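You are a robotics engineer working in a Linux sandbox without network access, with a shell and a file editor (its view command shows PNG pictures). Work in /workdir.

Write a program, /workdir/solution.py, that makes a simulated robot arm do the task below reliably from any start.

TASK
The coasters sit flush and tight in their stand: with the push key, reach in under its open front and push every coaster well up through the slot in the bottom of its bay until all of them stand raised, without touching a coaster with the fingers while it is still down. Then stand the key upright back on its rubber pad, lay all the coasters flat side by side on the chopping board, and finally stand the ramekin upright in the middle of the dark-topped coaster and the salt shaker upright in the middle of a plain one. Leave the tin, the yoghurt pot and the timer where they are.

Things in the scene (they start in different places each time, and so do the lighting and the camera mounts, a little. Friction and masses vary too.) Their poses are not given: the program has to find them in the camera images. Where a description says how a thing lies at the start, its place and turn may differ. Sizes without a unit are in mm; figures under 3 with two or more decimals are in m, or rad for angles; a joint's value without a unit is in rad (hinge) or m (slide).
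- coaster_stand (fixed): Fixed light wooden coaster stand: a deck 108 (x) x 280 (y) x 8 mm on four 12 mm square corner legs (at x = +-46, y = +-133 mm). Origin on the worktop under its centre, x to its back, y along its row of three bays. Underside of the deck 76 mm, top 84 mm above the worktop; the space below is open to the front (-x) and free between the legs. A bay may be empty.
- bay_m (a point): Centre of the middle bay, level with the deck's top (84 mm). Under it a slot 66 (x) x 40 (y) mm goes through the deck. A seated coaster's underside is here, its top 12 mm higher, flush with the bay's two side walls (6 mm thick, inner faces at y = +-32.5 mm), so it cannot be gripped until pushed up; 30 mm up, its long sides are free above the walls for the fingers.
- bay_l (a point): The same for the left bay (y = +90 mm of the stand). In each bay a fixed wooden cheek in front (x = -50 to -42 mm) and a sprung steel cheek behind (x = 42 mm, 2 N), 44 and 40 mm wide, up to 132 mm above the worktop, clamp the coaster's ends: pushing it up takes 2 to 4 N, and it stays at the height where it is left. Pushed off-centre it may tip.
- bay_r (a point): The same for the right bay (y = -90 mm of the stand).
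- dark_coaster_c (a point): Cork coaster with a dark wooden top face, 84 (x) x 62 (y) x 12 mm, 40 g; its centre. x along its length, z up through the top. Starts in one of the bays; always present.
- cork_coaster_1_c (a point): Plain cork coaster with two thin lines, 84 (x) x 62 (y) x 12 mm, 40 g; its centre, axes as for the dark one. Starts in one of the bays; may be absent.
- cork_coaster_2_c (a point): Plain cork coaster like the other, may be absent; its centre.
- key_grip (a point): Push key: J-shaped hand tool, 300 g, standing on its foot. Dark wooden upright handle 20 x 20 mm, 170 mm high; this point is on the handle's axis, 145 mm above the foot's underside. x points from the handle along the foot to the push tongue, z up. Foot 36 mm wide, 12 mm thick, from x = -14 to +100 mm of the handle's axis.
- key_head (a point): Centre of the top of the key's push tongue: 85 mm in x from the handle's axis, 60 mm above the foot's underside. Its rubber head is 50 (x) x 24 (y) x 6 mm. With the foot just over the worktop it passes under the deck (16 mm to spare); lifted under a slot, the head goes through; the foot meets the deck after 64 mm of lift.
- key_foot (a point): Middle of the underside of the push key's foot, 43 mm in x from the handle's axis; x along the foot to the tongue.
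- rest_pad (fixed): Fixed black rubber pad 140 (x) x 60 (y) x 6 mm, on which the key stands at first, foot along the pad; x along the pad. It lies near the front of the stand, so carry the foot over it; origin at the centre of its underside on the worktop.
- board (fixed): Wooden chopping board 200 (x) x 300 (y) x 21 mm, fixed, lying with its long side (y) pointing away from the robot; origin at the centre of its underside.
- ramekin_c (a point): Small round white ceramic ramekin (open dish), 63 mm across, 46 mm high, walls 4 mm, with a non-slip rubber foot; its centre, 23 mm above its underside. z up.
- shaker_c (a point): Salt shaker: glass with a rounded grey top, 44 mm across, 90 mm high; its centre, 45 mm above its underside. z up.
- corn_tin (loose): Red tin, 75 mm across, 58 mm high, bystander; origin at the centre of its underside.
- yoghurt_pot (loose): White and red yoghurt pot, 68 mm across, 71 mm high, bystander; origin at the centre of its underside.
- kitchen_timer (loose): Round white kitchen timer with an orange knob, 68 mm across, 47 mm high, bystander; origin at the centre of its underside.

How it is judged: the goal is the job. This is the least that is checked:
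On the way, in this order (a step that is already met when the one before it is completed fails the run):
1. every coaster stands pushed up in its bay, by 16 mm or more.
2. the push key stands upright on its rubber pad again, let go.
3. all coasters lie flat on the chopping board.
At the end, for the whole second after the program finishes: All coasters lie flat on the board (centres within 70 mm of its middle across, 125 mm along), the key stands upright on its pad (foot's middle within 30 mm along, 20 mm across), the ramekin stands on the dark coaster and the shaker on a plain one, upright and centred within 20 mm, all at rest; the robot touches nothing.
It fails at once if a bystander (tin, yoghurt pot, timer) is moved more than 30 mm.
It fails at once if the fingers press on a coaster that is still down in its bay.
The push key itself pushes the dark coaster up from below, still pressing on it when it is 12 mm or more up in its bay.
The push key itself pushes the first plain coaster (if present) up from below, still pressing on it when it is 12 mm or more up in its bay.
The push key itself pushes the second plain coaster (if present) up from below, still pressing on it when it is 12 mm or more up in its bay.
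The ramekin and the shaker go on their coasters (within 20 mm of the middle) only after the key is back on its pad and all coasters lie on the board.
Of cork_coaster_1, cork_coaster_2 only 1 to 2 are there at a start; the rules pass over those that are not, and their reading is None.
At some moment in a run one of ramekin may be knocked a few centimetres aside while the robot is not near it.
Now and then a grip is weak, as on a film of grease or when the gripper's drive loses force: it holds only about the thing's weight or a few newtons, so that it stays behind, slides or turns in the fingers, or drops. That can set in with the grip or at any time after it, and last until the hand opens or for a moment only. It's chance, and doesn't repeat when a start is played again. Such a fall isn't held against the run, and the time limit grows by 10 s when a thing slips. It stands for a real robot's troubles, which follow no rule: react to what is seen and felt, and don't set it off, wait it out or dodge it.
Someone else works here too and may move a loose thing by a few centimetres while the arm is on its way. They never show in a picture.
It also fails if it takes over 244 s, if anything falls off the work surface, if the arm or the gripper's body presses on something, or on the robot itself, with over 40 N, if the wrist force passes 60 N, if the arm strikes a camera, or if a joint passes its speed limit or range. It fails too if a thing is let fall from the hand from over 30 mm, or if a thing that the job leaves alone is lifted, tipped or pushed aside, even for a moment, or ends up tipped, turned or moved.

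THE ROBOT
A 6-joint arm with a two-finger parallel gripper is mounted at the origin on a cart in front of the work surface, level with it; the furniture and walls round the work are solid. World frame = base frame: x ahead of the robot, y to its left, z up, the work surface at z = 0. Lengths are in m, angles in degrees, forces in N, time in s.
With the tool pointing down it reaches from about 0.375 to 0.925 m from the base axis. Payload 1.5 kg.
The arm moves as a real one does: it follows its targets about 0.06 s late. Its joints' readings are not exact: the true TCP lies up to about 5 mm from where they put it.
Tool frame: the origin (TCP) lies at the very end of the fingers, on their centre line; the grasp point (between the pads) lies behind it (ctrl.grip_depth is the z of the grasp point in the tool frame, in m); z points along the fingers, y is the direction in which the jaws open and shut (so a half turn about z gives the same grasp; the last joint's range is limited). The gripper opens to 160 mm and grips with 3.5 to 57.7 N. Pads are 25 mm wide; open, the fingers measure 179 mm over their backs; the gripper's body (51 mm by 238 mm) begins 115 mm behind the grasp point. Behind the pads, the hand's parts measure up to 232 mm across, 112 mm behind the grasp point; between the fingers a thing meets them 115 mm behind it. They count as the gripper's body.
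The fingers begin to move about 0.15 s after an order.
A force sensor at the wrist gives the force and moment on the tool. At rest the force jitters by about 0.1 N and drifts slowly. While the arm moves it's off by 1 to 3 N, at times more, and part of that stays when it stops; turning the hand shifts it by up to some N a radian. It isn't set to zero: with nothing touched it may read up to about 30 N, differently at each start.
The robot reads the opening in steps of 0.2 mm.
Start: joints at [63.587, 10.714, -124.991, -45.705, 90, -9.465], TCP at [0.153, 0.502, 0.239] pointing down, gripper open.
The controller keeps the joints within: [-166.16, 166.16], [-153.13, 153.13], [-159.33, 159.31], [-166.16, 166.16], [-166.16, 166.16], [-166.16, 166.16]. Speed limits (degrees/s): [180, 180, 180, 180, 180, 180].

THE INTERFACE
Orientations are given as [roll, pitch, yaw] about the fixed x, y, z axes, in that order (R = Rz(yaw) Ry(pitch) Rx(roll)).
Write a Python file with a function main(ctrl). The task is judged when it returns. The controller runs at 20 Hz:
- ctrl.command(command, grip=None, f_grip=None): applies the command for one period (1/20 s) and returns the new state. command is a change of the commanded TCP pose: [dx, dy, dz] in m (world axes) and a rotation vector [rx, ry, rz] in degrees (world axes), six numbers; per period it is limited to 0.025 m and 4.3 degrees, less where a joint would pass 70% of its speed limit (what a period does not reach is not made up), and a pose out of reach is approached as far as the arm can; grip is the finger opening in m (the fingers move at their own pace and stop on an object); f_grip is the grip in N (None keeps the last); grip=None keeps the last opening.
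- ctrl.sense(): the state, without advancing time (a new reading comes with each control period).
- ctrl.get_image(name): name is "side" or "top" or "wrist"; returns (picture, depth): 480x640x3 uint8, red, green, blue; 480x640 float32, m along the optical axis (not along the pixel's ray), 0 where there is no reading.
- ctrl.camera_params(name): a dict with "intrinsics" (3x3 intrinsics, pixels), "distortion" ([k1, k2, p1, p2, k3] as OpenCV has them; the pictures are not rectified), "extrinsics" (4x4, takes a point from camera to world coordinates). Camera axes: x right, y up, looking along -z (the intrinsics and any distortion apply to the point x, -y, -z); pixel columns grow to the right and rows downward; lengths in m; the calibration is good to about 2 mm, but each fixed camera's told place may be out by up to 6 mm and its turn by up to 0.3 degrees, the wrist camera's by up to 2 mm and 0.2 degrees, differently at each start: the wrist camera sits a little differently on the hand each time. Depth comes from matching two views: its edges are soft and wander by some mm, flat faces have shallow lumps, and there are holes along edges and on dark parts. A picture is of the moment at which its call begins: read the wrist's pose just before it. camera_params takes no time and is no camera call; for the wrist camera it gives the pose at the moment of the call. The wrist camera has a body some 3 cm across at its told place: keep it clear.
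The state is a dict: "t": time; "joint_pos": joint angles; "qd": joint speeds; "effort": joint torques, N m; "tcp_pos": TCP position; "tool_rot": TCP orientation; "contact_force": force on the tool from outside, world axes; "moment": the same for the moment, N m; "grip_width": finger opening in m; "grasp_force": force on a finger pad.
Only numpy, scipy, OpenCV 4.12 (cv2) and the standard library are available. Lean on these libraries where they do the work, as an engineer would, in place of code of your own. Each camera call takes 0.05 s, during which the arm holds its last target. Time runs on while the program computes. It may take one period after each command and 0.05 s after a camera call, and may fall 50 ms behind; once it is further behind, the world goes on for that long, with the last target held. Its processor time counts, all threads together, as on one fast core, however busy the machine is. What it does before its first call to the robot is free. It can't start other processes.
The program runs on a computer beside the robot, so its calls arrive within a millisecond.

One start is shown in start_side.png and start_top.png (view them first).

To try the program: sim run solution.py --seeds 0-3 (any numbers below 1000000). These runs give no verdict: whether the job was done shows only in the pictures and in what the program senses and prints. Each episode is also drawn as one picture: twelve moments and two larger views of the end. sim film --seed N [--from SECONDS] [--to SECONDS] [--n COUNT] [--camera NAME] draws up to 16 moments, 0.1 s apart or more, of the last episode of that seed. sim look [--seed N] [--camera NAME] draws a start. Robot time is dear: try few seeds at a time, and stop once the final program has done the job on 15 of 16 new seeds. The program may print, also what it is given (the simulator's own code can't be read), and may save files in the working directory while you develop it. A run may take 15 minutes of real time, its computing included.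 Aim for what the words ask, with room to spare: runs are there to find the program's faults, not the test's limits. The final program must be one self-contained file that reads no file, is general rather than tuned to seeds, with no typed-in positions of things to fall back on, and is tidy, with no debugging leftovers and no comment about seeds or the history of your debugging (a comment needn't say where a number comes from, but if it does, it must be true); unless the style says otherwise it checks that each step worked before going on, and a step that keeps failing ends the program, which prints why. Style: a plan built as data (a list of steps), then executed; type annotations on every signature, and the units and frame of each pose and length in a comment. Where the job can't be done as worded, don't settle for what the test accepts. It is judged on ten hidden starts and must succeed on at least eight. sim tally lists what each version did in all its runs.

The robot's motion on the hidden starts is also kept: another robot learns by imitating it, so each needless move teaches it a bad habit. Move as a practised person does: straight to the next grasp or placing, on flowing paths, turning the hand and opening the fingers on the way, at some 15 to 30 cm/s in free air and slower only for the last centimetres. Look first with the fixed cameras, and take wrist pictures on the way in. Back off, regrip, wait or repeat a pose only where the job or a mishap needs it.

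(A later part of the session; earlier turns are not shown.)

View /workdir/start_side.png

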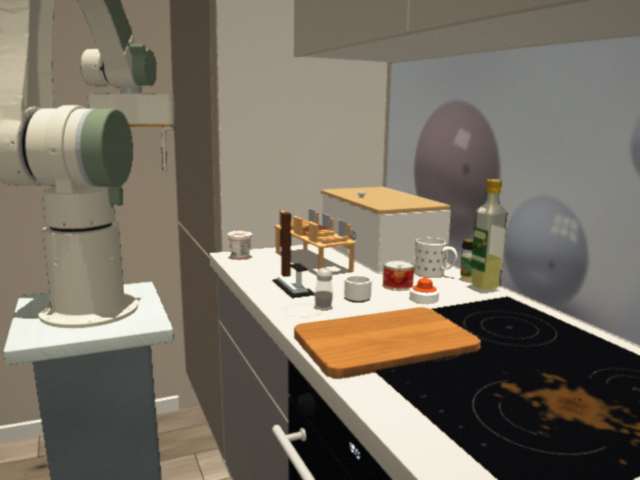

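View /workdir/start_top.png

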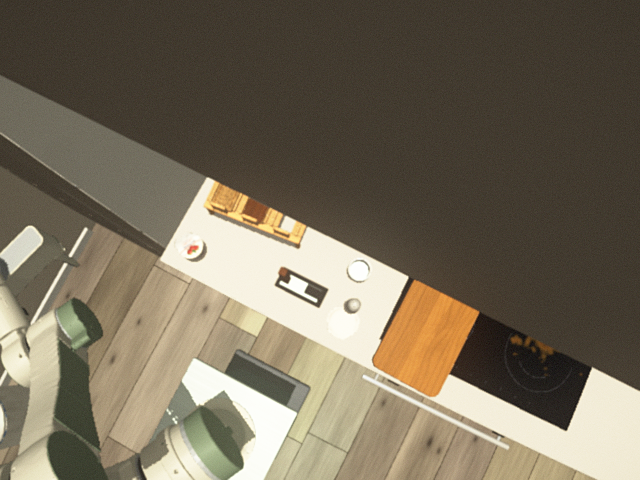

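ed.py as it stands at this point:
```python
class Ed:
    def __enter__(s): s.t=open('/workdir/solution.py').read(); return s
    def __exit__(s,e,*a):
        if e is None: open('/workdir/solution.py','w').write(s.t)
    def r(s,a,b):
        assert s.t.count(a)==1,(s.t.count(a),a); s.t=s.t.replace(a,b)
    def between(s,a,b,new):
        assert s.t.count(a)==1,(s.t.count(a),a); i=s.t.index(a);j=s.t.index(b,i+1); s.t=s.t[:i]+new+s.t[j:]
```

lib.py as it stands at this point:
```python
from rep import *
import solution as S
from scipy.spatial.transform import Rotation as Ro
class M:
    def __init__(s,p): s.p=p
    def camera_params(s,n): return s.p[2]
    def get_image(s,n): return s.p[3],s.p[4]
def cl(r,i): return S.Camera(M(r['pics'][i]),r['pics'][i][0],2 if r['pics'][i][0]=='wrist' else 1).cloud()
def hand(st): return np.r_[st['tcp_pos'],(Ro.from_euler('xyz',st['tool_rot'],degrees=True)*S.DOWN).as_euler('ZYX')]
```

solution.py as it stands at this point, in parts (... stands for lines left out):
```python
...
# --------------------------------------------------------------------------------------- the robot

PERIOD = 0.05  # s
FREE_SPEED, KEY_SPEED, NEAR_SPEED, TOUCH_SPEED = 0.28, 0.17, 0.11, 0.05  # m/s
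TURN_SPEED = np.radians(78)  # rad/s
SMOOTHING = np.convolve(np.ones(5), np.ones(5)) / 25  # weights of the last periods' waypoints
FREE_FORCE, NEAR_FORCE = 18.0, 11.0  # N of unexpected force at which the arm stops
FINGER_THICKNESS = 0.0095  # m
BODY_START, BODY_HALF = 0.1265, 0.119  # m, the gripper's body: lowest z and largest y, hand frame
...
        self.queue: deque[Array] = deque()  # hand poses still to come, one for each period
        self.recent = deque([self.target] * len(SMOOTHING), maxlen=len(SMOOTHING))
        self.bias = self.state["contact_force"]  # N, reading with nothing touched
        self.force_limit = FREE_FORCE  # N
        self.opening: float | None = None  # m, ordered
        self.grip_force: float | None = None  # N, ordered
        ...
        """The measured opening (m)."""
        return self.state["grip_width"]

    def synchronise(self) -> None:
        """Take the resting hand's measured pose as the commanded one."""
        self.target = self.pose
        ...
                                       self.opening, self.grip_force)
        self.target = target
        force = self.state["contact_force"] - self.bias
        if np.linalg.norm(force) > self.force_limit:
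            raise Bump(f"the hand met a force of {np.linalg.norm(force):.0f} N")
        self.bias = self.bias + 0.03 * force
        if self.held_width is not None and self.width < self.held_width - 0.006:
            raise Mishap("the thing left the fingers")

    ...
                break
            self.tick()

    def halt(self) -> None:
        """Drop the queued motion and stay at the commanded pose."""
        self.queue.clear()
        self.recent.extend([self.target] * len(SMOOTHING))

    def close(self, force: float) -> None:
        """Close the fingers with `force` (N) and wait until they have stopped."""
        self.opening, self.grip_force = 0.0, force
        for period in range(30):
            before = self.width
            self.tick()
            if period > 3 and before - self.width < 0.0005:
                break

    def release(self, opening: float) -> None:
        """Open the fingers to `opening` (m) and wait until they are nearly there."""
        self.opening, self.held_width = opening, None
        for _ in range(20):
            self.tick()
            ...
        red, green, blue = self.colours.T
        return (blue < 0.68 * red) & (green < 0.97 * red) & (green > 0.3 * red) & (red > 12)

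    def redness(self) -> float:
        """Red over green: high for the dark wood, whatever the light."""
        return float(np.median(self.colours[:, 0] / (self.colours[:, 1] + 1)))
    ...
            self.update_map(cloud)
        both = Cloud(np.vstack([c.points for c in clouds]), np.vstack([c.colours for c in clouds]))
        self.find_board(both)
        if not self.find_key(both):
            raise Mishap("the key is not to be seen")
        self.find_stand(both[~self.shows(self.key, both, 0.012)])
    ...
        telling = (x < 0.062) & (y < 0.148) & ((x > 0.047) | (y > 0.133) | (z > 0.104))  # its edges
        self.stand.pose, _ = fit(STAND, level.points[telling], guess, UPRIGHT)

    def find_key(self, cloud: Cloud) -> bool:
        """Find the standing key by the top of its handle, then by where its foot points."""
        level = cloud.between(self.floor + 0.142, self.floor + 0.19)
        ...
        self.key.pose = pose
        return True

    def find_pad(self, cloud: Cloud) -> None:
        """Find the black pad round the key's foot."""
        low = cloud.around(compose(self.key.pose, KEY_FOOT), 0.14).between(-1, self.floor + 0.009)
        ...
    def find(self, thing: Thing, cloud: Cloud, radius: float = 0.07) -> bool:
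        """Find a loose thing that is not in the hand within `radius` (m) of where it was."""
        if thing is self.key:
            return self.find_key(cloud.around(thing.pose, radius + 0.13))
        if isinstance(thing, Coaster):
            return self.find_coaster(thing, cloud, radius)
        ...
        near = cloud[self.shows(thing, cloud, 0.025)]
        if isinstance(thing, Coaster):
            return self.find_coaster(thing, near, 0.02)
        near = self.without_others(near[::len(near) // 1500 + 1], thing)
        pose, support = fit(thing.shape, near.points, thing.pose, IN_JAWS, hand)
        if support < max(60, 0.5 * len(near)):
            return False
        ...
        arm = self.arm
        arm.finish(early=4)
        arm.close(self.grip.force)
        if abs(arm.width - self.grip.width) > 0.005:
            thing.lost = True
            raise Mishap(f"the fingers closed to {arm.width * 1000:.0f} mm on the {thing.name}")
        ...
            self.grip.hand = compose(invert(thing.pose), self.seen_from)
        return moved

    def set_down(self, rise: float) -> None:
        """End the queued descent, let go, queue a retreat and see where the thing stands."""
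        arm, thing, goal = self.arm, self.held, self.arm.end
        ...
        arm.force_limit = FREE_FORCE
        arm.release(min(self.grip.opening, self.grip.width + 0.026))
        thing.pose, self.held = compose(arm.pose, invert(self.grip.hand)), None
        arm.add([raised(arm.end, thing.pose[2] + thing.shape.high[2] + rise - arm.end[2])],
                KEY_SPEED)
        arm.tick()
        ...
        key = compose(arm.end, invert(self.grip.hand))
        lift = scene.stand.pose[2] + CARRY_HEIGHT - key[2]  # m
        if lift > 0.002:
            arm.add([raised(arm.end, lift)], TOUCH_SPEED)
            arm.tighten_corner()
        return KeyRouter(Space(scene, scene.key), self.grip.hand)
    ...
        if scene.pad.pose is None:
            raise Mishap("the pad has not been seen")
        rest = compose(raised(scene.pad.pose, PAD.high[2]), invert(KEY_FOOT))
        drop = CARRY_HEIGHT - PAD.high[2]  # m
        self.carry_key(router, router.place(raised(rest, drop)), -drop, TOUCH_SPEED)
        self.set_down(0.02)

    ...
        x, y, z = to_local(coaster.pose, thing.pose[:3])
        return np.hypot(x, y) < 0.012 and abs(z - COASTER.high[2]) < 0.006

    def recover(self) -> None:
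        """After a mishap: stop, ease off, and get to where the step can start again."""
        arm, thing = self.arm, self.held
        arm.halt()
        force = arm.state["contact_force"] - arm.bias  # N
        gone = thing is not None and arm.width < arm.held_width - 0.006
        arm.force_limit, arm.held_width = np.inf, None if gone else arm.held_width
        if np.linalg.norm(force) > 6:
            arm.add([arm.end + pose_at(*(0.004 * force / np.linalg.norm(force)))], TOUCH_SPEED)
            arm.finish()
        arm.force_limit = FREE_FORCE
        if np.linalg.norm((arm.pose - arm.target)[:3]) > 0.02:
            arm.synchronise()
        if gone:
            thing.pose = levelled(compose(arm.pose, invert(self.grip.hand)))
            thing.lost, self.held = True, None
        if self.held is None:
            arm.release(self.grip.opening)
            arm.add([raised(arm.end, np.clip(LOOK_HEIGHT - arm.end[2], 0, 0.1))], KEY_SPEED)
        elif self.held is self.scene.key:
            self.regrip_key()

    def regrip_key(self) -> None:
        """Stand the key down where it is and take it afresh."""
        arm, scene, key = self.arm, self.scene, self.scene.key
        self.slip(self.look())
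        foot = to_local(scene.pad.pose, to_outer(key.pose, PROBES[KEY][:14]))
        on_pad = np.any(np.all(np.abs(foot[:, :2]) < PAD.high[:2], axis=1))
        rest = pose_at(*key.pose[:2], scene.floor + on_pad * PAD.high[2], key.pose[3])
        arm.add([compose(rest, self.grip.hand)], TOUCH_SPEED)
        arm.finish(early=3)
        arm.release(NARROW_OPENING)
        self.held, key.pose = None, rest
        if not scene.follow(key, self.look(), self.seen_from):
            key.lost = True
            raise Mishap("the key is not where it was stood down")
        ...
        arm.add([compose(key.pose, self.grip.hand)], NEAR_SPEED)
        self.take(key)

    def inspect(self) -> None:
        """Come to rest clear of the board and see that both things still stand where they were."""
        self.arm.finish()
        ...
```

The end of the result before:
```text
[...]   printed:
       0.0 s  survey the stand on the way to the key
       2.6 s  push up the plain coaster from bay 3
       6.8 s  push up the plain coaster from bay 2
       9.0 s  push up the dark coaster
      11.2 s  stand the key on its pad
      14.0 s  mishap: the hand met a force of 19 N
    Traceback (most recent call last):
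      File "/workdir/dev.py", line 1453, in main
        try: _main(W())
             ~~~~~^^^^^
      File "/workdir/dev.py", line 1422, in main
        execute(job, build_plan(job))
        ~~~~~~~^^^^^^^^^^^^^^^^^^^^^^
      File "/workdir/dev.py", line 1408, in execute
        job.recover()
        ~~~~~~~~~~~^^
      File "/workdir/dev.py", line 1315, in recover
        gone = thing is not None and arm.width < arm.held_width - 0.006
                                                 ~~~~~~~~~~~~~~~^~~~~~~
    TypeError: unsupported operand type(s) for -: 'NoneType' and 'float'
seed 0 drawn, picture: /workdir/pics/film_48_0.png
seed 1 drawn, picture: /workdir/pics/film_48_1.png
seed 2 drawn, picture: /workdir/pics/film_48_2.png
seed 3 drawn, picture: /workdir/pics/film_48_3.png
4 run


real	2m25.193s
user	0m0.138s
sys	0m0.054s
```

```bash
cd /workdir; python3 rep.py 3 12 15; cp m.png m3.png; python3 rep.py 1; python3 rep.py 0
```

View /workdir/m.png

View /workdir/m2.png

View /workdir/m3.png

```text
 13.58 follow  pic10  key                      [445.3   9.2   9.7 -89.8   0.1  -0.2] d [-1.3 -0.   1.   0.   0.  -0.2] True 13ms
 13.58 slip    pic10  None                     None d None 1.7 14ms
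  2.55 find    pic2   key                      [552.6 153.4   4.6 -84.3   0.    0. ] d [-2.   6.2 -2.9  0.4  0.   0. ] True 20ms
  3.20 find    pic3   key                      [701.4  86.    4.  100.9   0.    0. ] d [148.9 -67.4  -0.6 185.2   0.    0. ] True 44ms
  2.71 find    pic2   key                      [483.5  -2.2   6.1 -96.    0.    0. ] d [-2.4  4.4 -0.6 -0.7  0.   0. ] True 33ms
  3.31 find    pic3   key                      [482.9  -2.    7.3 -95.1   0.    0. ] d [-0.6  0.3  1.1  0.8  0.   0. ] True 34ms
  7.81 follow  pic4   key                      [438.8 296.4  12.5  -7.3  -0.    0.3] d [ 0.1  0.6 -0.  -0.   0.   0.4] True 21ms
  7.81 slip    pic4   None                     None d None 0.6 22ms
  8.61 find    pic5   plain coaster from bay 3 [522.7 297.8 117.3  -5.5   0.2  -0. ] d [-2.5  1.8 31.7 -0.   0.2 -0. ] True 15ms
  8.61 follow  pic5   key                      [441.3 311.1  57.4  -5.4  -0.1   2.5] d [ 0.6  6.3  0.  -0.   0.   2.4] True 26ms
  8.61 slip    pic5   None                     None d None 6.4 28ms
  8.66 follow  pic6   key                      [442.7 324.8  59.5  -5.4  -0.1   7.4] d [ 1.3 13.6  1.2 -0.   0.   4.9] True 17ms
  8.66 slip    pic6   None                     None d None 13.9 18ms
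 10.36 follow  pic7   key                      [442.9 326.9   1.5  -5.4   0.    0.3] d [0.2 2.1 0.9 0.  0.  0.3] True 21ms
 11.86 follow  pic8   key                      [439.5 301.4  12.8  -3.1   0.1   2.5] d [-0.  -0.4  1.3 -0.   0.   2.7] True 19ms
 11.86 slip    pic8   None                     None d None 4.5 20ms
 11.91 follow  pic9   key                      [440.8 298.6  14.1  -2.5  -0.    2.9] d [ 0.   0.4 -0.2 -0.   0.   0.3] True 23ms
 11.91 slip    pic9   None                     None d None 0.5 23ms
 12.76 follow  pic10  key                      [440.9 301.5   1.4  -2.5   0.    1. ] d [0.1 3.  0.6 0.  0.  1. ] True 22ms
 14.06 follow  pic11  key                      [441.1 304.5  12.8  -4.2  -0.    1.5] d [ 0.1  1.   0.2 -0.  -0.   1.4] True 26ms
 14.06 slip    pic11  None                     None d None 1.2 27ms
 14.81 follow  pic12  key                      [438.6 305.6  18.6  -5.5   0.4   1.8] d [ 0.2  2.4  0.3 -0.  -0.   2.1] True 30ms
 14.81 slip    pic12  None                     None d None 2.6 31ms
 15.76 follow  pic13  key                      [439.1 311.1   1.9  -5.5  -0.    2.9] d [ 0.5  5.5  1.2  0.  -0.   2.9] True 45ms
 17.56 follow  pic14  key                      [434.3 298.6  13.5  -5.5  -0.2   1.2] d [-0.2 -2.5 -0.2 -0.   0.   1. ] True 26ms
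 17.56 slip    pic14  None                     None d None 3.9 27ms
 17.61 follow  pic15  key                      [438.5 302.5  14.2  -5.5  -0.3   1.8] d [ 0.1  0.9  0.1 -0.   0.   0.5] True 31ms
 17.61 slip    pic15  None                     None d None 1.0 32ms
 18.46 follow  pic16  key                      [438.7 304.8   1.6  -5.5   0.    1.4] d [0.2 2.3 0.9 0.  0.  1.4] True 27ms
 19.76 follow  pic17  key                      [439.8 304.6  12.9  -5.4  -0.1   1.5] d [-0.  -0.3  0.2 -0.   0.   1.5] True 32ms
 19.76 slip    pic17  None                     None d None 2.4 33ms
```

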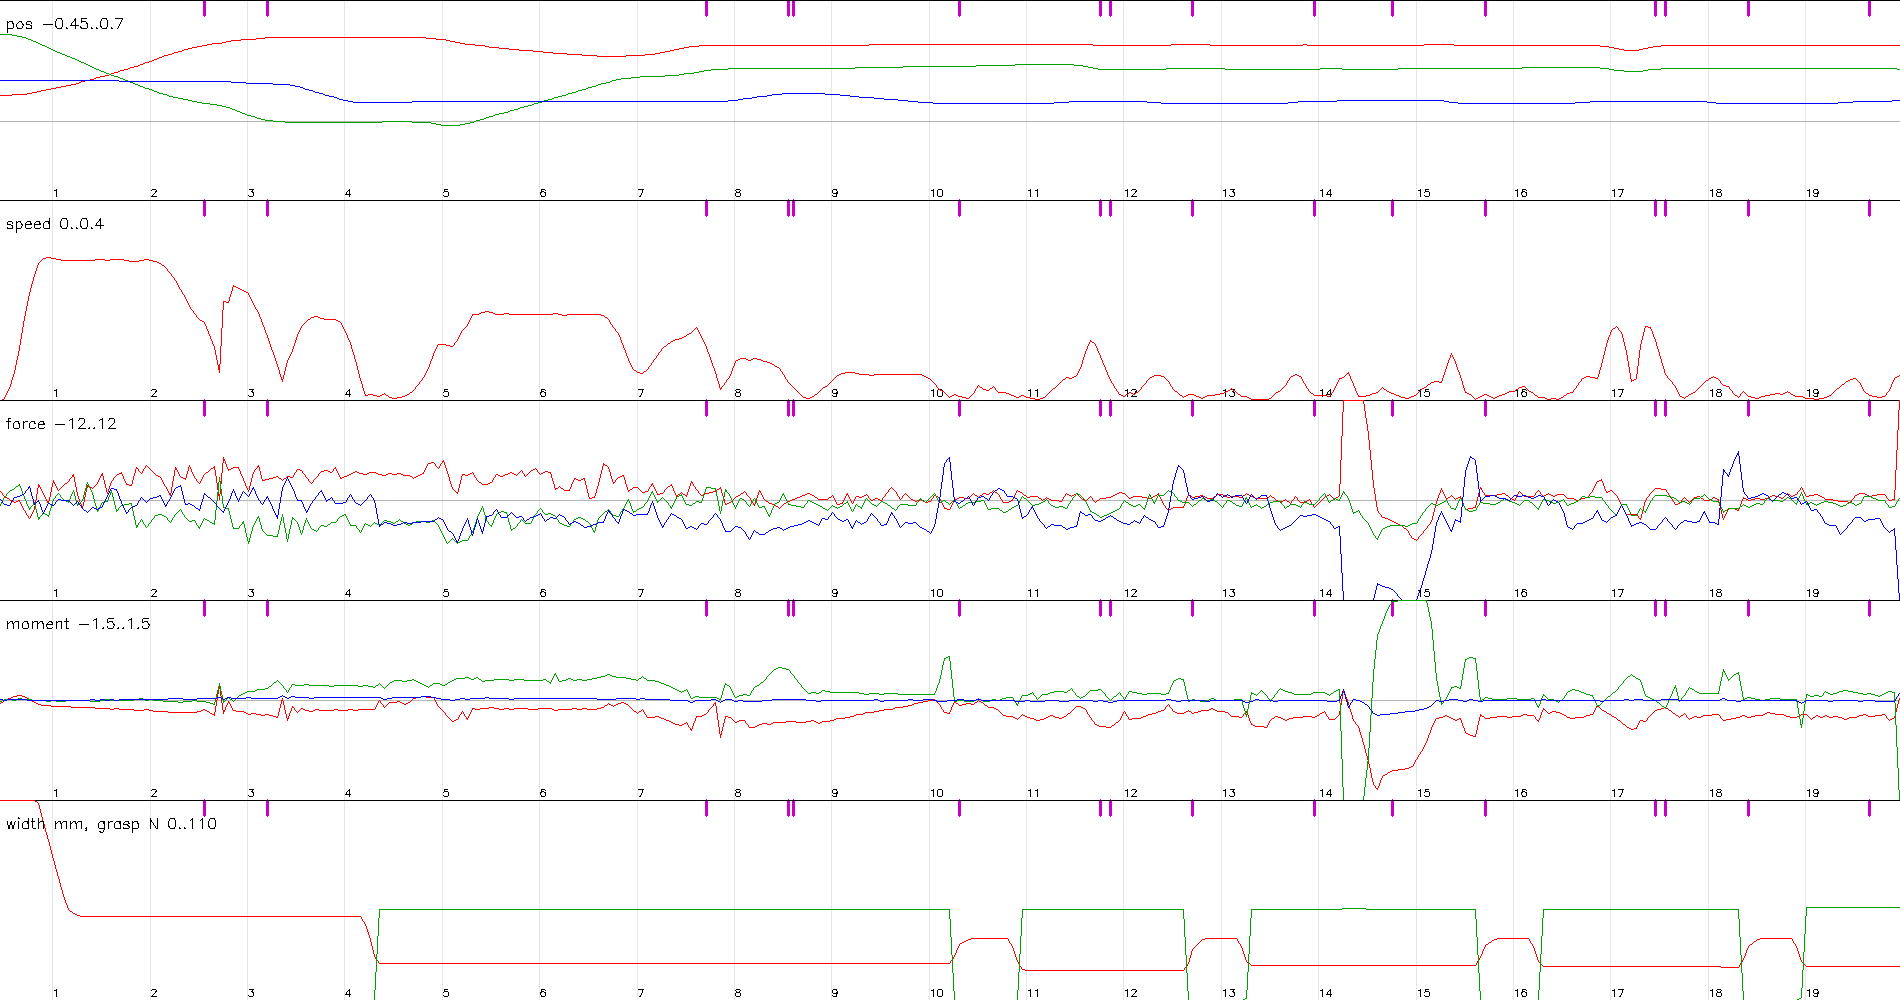

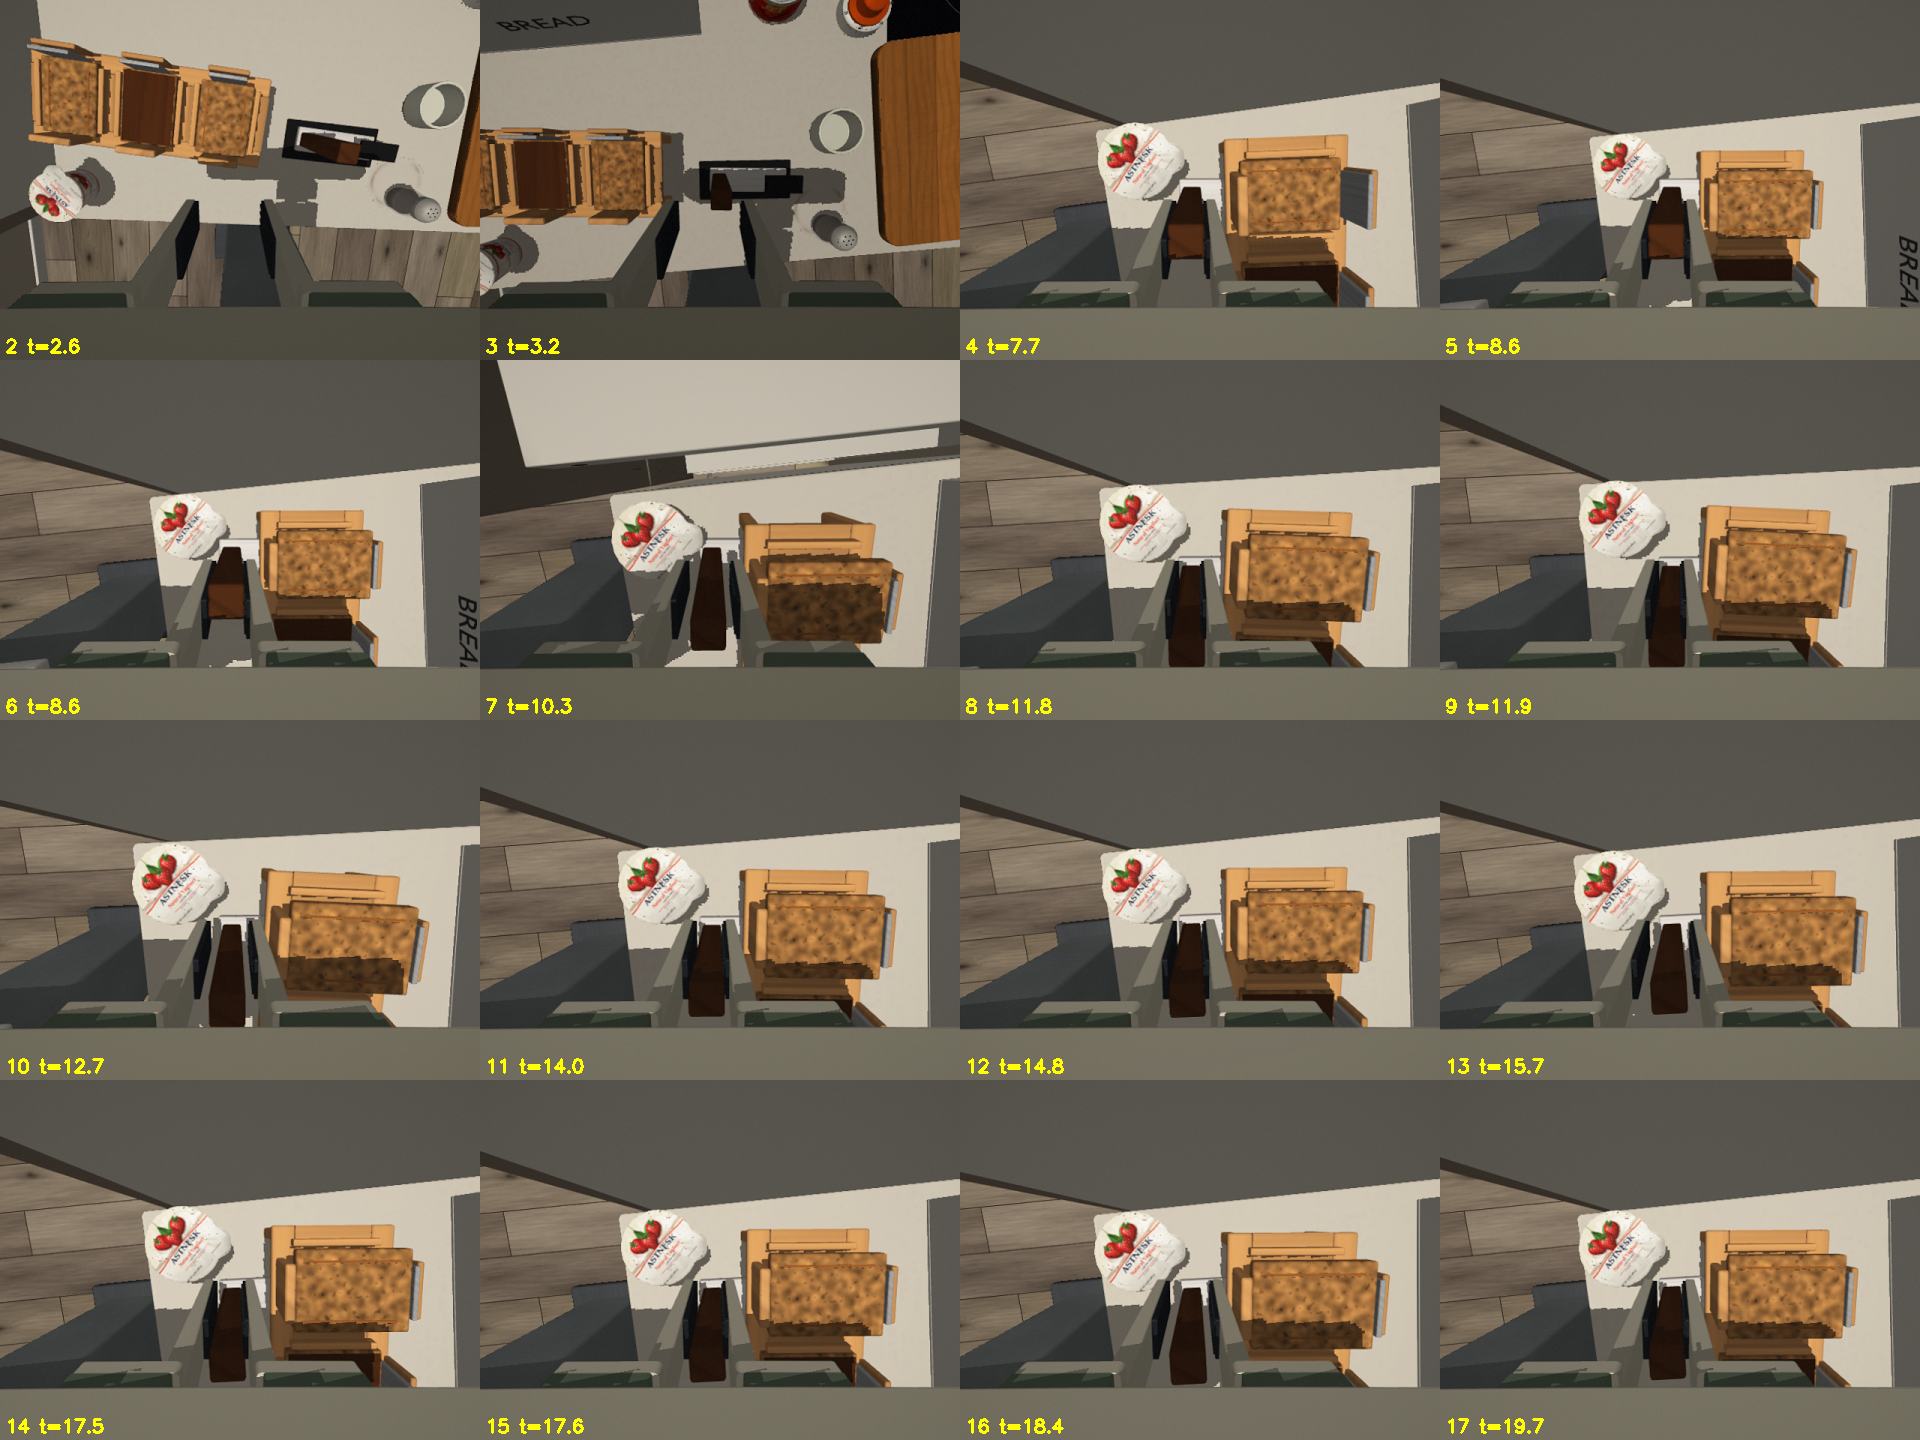

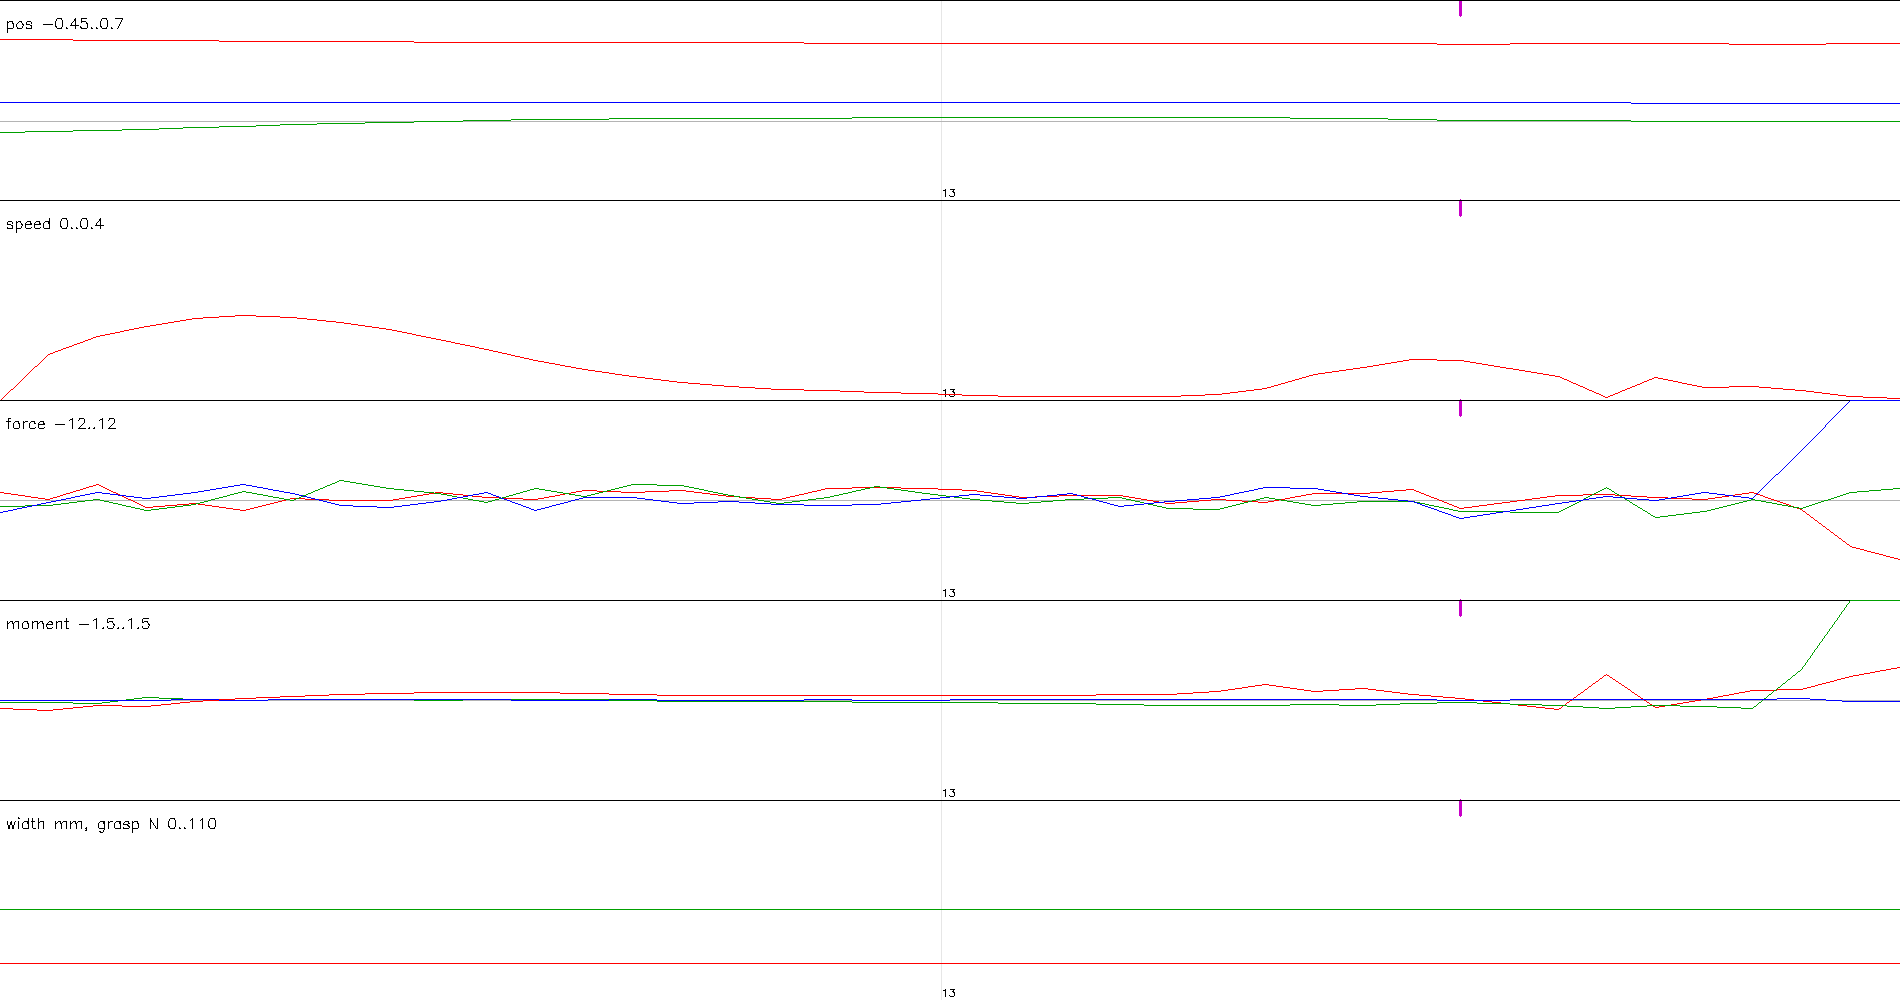

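```bash
cd /workdir; python3 - <<'E'
from ed import Ed
with Ed() as e:
    e.between('    def find_key(','    def find_pad(','''    def find_key(self, cloud: Cloud, radius: float) -> bool:
        """Find the standing key within `radius` (m) of where it was: its handle by its colour and
        by standing alone, then where its foot points.
        """
        level = cloud.between(self.floor + 0.142, self.floor + 0.19)
        handle = level[level.reddish()]
        if self.key.pose is not None:
            handle = handle.around(self.key.pose, radius + 0.015)
        red, tall = ((part.heights(self.floor) > 0).astype(np.float32) for part in (handle, level))
        crowd = cv2.blur(tall, (22, 22)) - cv2.blur(tall, (11, 11)) / 4
        best = np.unravel_index(np.argmax(cv2.blur(red, (6, 6)) - 5 * crowd), MAP_SHAPE)
        handle = handle.around(MAP_ORIGIN + np.array(best) * CELL, 0.02)
        if len(handle) < 15:
            return False
        centre = np.mean(np.percentile(handle.points[:, :2], [5, 95], axis=0), axis=0)
        base = np.clip(np.percentile(handle.points[:, 2], 90) - KEY.high[2],
                       self.floor, self.floor + PAD.high[2])  # m, world z of its foot
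        near = self.without_others(cloud.around(centre, 0.125).between(base + 0.006, MAP_TOP),
                                   self.key)
        steel = near.points[~near.woody()]
        if len(steel) < 20:
            return False
        guesses = np.array([pose_at(*centre, base, yaw) for yaw in np.arange(-np.pi, np.pi, 0.12)])
        pose, support = fit(KEY, near.points, best_guess(KEY, steel, guesses), UPRIGHT)
        if support < 60:
            return False
        self.key.pose = pose
        return True

''')
    e.r("if not self.find_key(both):","if not self.find_key(both, 0):")
    e.r("return self.find_key(cloud.around(thing.pose, radius + 0.13))","return self.find_key(cloud, radius)")
    e.r('''    def redness(self)''','''    def reddish(self) -> Array:
        """Which points have the colour of the dark wood."""
        return self.colours[:, 0] > 1.33 * self.colours[:, 1] + 2

    def redness(self)''')
    e.r('''        near = self.without_others(near[::len(near) // 1500 + 1], thing)
''','''        if thing is self.key:  # only its handle shows wherever it is
            near = near[near.reddish() & (np.abs(to_local(hand, near.points)[:, 1]) < 0.012)]
        else:
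            near = near[~near.woody()]
        near = self.without_others(near[::len(near) // 1500 + 1], thing)
''')
    # contact handling
    e.between('    def synchronise(','    def add(','')
    e.between('    def halt(','    def close(','''    def halt(self) -> None:
        """Drop the queued motion and stop at once where the hand is now."""
        self.queue.clear()
        self.recent.extend([self.pose] * len(SMOOTHING))

    def land(self) -> None:
        """End the queued descent, or stop it at the first touch if that comes just before."""
        goal, rest = self.end, self.bias[2]
        while self.queue or np.linalg.norm(self.target - goal) > 1e-4:
            self.tick()
            if self.state["contact_force"][2] - rest > TOUCH_FORCE:
                self.halt()
                if self.pose[2] - goal[2] > 0.006:
                    raise Bump("the thing met something on its way down")
                return

''')
    e.r('''        if np.linalg.norm(force) > self.force_limit:
''','''        if np.linalg.norm(force) > self.force_limit:
            self.halt()
''')
    e.r("FREE_FORCE, NEAR_FORCE = 18.0, 11.0  # N of unexpected force at which the arm stops","BUMP_FORCE = 18.0  # N of unexpected force at which the arm stops\nTOUCH_FORCE = 6.0  # N upwards that tells that a thing has landed")
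    e.r("self.force_limit = FREE_FORCE  # N","self.force_limit = BUMP_FORCE  # N")
    e.r("0.28, 0.17, 0.11, 0.05","0.28, 0.17, 0.11, 0.035")
    e.between('    def set_down(','        arm.add([raised(arm.end, thing.pose[2]','''    def let_go(self, opening: float) -> None:
        """End the queued descent and open the fingers to `opening` (m)."""
        thing = self.held
        self.arm.land()
        thing.pose, self.held = compose(self.arm.pose, invert(self.grip.hand)), None
        self.arm.release(opening)

    def set_down(self, rise: float) -> None:
        """Let go, start a retreat to `rise` (m) over the thing and see where it stands."""
        arm, thing = self.arm, self.held
        self.let_go(min(self.grip.opening, self.grip.width + 0.026))
''')
    e.r("        arm.add([raised(arm.end, lift)], TOUCH_SPEED)","        arm.add([raised(arm.end, lift)], NEAR_SPEED / 2)")
    e.r("drop = CARRY_HEIGHT - PAD.high[2]  # m\n        self.carry_key(router, router.place(raised(rest, drop)), -drop, TOUCH_SPEED)",
        "drop = CARRY_HEIGHT - PAD.high[2]  # m\n        self.carry_key(router, router.place(raised(rest, drop)), 0.0005 - drop, TOUCH_SPEED / 2)")
    e.r("if abs(arm.width - self.grip.width) > 0.005:","if abs(arm.width - self.grip.width) > (0.005 if thing is self.scene.shaker else 0.0025):")
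    e.between('    def recover(','    def inspect(','''    def recover(self) -> None:
        """After a mishap: stop, ease off, and get to where the step can start again."""
        arm, thing = self.arm, self.held
        arm.queue.clear()
        if thing is not None and arm.held_width - arm.width > 0.004:
            thing.pose = levelled(compose(arm.pose, invert(self.grip.hand)))
            thing.lost, self.held, arm.held_width = True, None, None
        arm.ease_off()
        if self.held is None:
            arm.release(self.grip.opening)
            arm.add([raised(arm.end, np.clip(LOOK_HEIGHT - arm.end[2], 0, 0.1))], KEY_SPEED)
        elif self.held is self.scene.key:
            self.regrip_key()

    def regrip_key(self) -> None:
        """Stand the key down where it is and take it afresh."""
        arm, scene, key = self.arm, self.scene, self.scene.key
        self.slip(self.look())
        foot = to_local(scene.pad.pose, to_outer(key.pose, PROBES[KEY][:14]))
        on_pad = np.any(np.all(np.abs(foot[:, :2]) < PAD.high[:2], axis=1))
        rest = pose_at(*key.pose[:2], scene.floor + on_pad * PAD.high[2], key.pose[3])
        hand = compose(rest, self.grip.hand)
        hand[1] -= max(to_outer(hand, BODY_PROBES)[:, 1].max() + WALL_GAP - scene.wall, 0)
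        arm.add([hand], TOUCH_SPEED)
        self.let_go(NARROW_OPENING)
        if not scene.follow(key, self.look(), self.seen_from):
            key.lost = True
            raise Mishap("the key is not where it was stood down")
        key.pose = levelled(key.pose)
        self.grip = grip_for_key(scene, Space(scene, key))
        arm.add([compose(key.pose, self.grip.hand)], NEAR_SPEED)
        self.take(key)

''')
    e.r('''    def close(self''','''    def ease_off(self) -> None:
        """Come to rest, then give way to whatever still presses on the hand."""
        self.force_limit = np.inf
        self.tick()
        for _ in range(6):
            force = self.state["contact_force"] - self.bias
            if np.linalg.norm(force) > TOUCH_FORCE:
                self.halt()
                self.recent.extend([self.end + pose_at(*force * 0.001 / np.linalg.norm(force))] * 9)
                self.tick()
        self.force_limit = BUMP_FORCE
        self.finish()

    def close(self''')
    e.r("self.width < self.held_width - 0.006","self.held_width - self.width > 0.004")
E
OMP_NUM_THREADS=1 OPENBLAS_NUM_THREADS=1 python3 off.py | cut -c1-3,45- | awk '{print $1,$6,$7,$8,$9}' | paste - - - -
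cat > replay.py <<'E'
"""Re-run in-hand key checks on recorded pictures."""
from lib import *
def scene_of(r):
    sc=S.Scene([cl(r,0),cl(r,1)])
    for t in (sc.stand,sc.board,sc.pad): t.pose=r['final'][t.name]
    return sc
def look(r,i,sc,held=None):
    st=r['pics'][i][1];h=hand(st);half=st['grip_width']/2;c=cl(r,i)
    x,y,z=S.to_local(h,c.points).T
    fingers=(z>-0.005)&(np.abs(y)>half-0.001)&(np.abs(y)<half+0.03);body=(z>0.1)&(np.abs(y)<.129)
    return sc.take_in(c[~((fingers|body)&(np.abs(x)<0.032))],held),h
if __name__=='__main__':
  for seed in sys.argv[1:]:
    r=load(seed);sc=scene_of(r)
    for t,n,pi,th,b,a,res,dt in r['ev']:
        if n=='follow' and th in('key','shaker','ramekin'):
            T=getattr(sc,th);T.pose=b.copy();c,h=look(r,pi,sc,T);ok=sc.follow(T,c,h);print(seed,pi,th,ok,f(T.pose-b),'was',f(a-b))
        if n=='find' and th=='key':
            sc.key.pose=b.copy();c,h=look(r,pi,sc);print(seed,pi,'find',sc.find(sc.key,c),f(sc.key.pose-b),'was',f(a-b))
E
python3 replay.py 0 1 2 3
```

```text
0 [0.486, -0.007, 0.007, -94.6]	1 [0.554, 0.149, 0.007, -86.4]	2 [0.436, 0.15, 0.006, -80.7]	3 [0.448, -0.003, 0.004, -93.9]
4 [0.417, 0.102, 0.005, -87.0]	5 [0.467, -0.014, 0.007, -91.5]	6 [0.447, 0.149, 0.005, -93.3]	7 [0.443, 0.134, 0.007, -88.5]
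8 [0.426, -0.094, 0.006, -89.9]	9 [0.447, 0.111, 0.006, -88.8]	10 [0.438, 0.031, 0.006, -97.4]	11 [0.423, 0.042, 0.008, -91.2]
12 [0.506, -0.085, 0.008, -79.9]	13 [0.428, -0.001, 0.006, -89.9]	14 [0.439, 0.094, 0.007, -95.4]	15 [0.45, 0.078, 0.008, -93.3]
16 [0.523, -0.098, 0.006, -89.8]	17 [0.414, 0.122, 0.005, -87.3]	18 [0.461, 0.064, 0.008, -82.5]	19 [0.442, 0.033, 0.006, -84.0]
20 [0.42, -0.072, 0.008, -94.0]	21 [0.474, 0.095, 0.006, -98.5]	22 [0.46, 0.047, 0.007, -92.1]	23 [0.441, 0.18, 0.007, -88.2]
24 [0.429, -0.044, 0.005, -89.0]	25 [0.432, 0.115, 0.008, -89.6]	26 [0.419, 0.021, 0.006, -83.3]	27 [0.428, -0.046, 0.007, -84.5]
28 [0.441, 0.114, 0.005, -88.4]	29 [0.432, 0.142, 0.006, -87.6]	30 [0.541, 0.129, 0.008, -88.2]	31 [0.506, -0.025, 0.005, -86.9]
32 [0.559, 0.107, 0.01, -95.0]	33 [0.528, -0.018, 0.005, -80.0]	34 [0.47, -0.041, 0.007, -86.4]	35 [0.421, -0.018, 0.006, -97.2]
36 [0.55, 0.109, 0.006, -90.1]	37 [0.487, 0.087, 0.005, -93.9]	38 [0.435, 0.028, 0.006, -88.2]	39 [0.47, -0.014, 0.006, -88.3]
0 2 find True [-2.4  4.4 -0.6 -0.7  0.   0. ] was [-2.4  4.4 -0.6 -0.7  0.   0. ]
0 3 find True [-0.6  0.3  1.1  0.8  0.   0. ] was [-0.6  0.3  1.1  0.8  0.   0. ]
0 4 key True [ 0.1  0.5 -0.3 -0.   0.   0.3] was [ 0.1  0.6 -0.  -0.   0.   0.4]
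0 5 key True [ 0.   0.2 -0.3 -0.   0.   0.2] was [ 0.6  6.3  0.  -0.   0.   2.4]
0 6 key True [-0.6 -6.5 -0.4  0.  -0.  -2.4] was [ 1.3 13.6  1.2 -0.   0.   4.9]
0 7 key True [0.2 2.  1.8 0.  0.  0.3] was [0.2 2.1 0.9 0.  0.  0.3]
0 8 key True [-0.  -0.7  2.1 -0.   0.   2.6] was [-0.  -0.4  1.3 -0.   0.   2.7]
0 9 key True [-0.  -0.1  0.4 -0.   0.   0.1] was [ 0.   0.4 -0.2 -0.   0.   0.3]
0 10 key True [0.1 2.5 0.4 0.  0.  0.8] was [0.1 3.  0.6 0.  0.  1. ]
0 11 key True [-0.  -0.3  4.3 -0.  -0.   0.9] was [ 0.1  1.   0.2 -0.  -0.   1.4]
0 12 key True [ 0.2  1.7  0.6 -0.  -0.   1.8] was [ 0.2  2.4  0.3 -0.  -0.   2.1]
0 13 key True [ 0.5  5.6  0.9  0.  -0.   3.2] was [ 0.5  5.5  1.2  0.  -0.   2.9]
0 14 key True [-0.3 -2.9  0.8 -0.   0.   0.9] was [-0.2 -2.5 -0.2 -0.   0.   1. ]
0 15 key True [ 0.1  0.7 -0.2 -0.   0.   0.5] was [ 0.1  0.9  0.1 -0.   0.   0.5]
0 16 key True [0.1 0.7 5.6 0.  0.  0.6] was [0.2 2.3 0.9 0.  0.  1.4]
0 17 key True [-0.1 -1.3  0.1 -0.   0.   1. ] was [-0.  -0.3  0.2 -0.   0.   1.5]
1 2 find True [-2.   6.2 -2.9  0.4  0.   0. ] was [-2.   6.2 -2.9  0.4  0.   0. ]
1 3 find True [-0.6  1.   0.4 -1.   0.   0. ] was [148.9 -67.4  -0.6 185.2   0.    0. ]
2 2 find True [-6.9  0.3 -3.1 -0.6  0.   0. ] was [-6.9  0.3 -3.1 -0.6  0.   0. ]
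2 3 find True [-0.3  1.3  0.3 -0.1  0.   0. ] was [-0.3  1.3  0.3 -0.1  0.   0. ]
2 4 key True [-0.1 -1.   0.9  0.  -0.  -0.2] was [-0.1 -1.1  0.8  0.  -0.  -0.2]
2 5 key True [-0.  -0.9  0.8  0.  -0.  -0.1] was [-0.  -1.   0.9  0.  -0.  -0.2]
2 6 key True [-0.  -0.9  1.   0.  -0.  -0.1] was [-0.  -1.1  0.9  0.  -0.  -0.2]
2 7 key True [-0.  -0.9  0.9  0.  -0.  -0.1] was [-0.  -1.1  0.9  0.  -0.  -0.2]
2 8 key True [-0.  -0.9  0.8  0.  -0.  -0. ] was [-0.  -1.   0.9  0.  -0.  -0.1]
2 9 key True [-0.  -1.   0.9  0.  -0.  -0.1] was [-0.  -1.   0.8  0.  -0.  -0.1]
2 10 key True [-1.1 -0.1  0.9  0.  -0.  -0.2] was [-1.3 -0.2  0.8  0.  -0.  -0.3]
2 11 find True [-1.1 -0.9  1.  -0.5 -0.  -0.2] was [-1.1 -0.9  1.  -0.5 -0.  -0.2]
2 22 ramekin True [-0.1  0.1  0.3 -0.   0.1  0.1] was [-0.1  0.1  0.3 -0.   0.1  0.1]
2 25 shaker True [-0.6  0.7  0.9  0.   0.7  0.9] was [-0.6  0.7  0.7  0.   0.7  0.8]
3 2 find True [-5.1  2.9 -0.6  3.   0.   0. ] was [-5.1  2.9 -0.6  3.   0.   0. ]
3 3 find True [ 0.6  0.5  0.6 -1.6  0.   0. ] was [ 0.6  0.5  0.6 -1.6  0.   0. ]
3 4 key True [ 0.  -0.8  1.5  0.   0.  -0. ] was [ 0.  -1.1  1.4  0.   0.  -0.2]
3 5 key True [ 0.1 -1.   1.5  0.   0.  -0.1] was [ 0.1 -1.2  1.4  0.   0.  -0.2]
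3 6 key True [ 0.1 -1.1  1.5  0.   0.  -0.1] was [ 0.1 -1.2  1.3  0.   0.  -0.2]
3 7 key True [ 0.1 -0.9  1.5  0.   0.  -0.1] was [ 0.1 -1.1  1.4  0.   0.  -0.2]
3 8 key True [ 0.1 -0.9  1.5  0.   0.  -0.1] was [ 0.1 -1.2  1.4  0.   0.  -0.2]
3 9 key True [ 0.1 -0.9  1.5  0.   0.  -0.1] was [ 0.1 -1.1  1.4  0.   0.  -0.2]
3 10 key True [-0.9 -0.   1.5  0.   0.  -0.1] was [-1.3 -0.   1.   0.   0.  -0.2]
```

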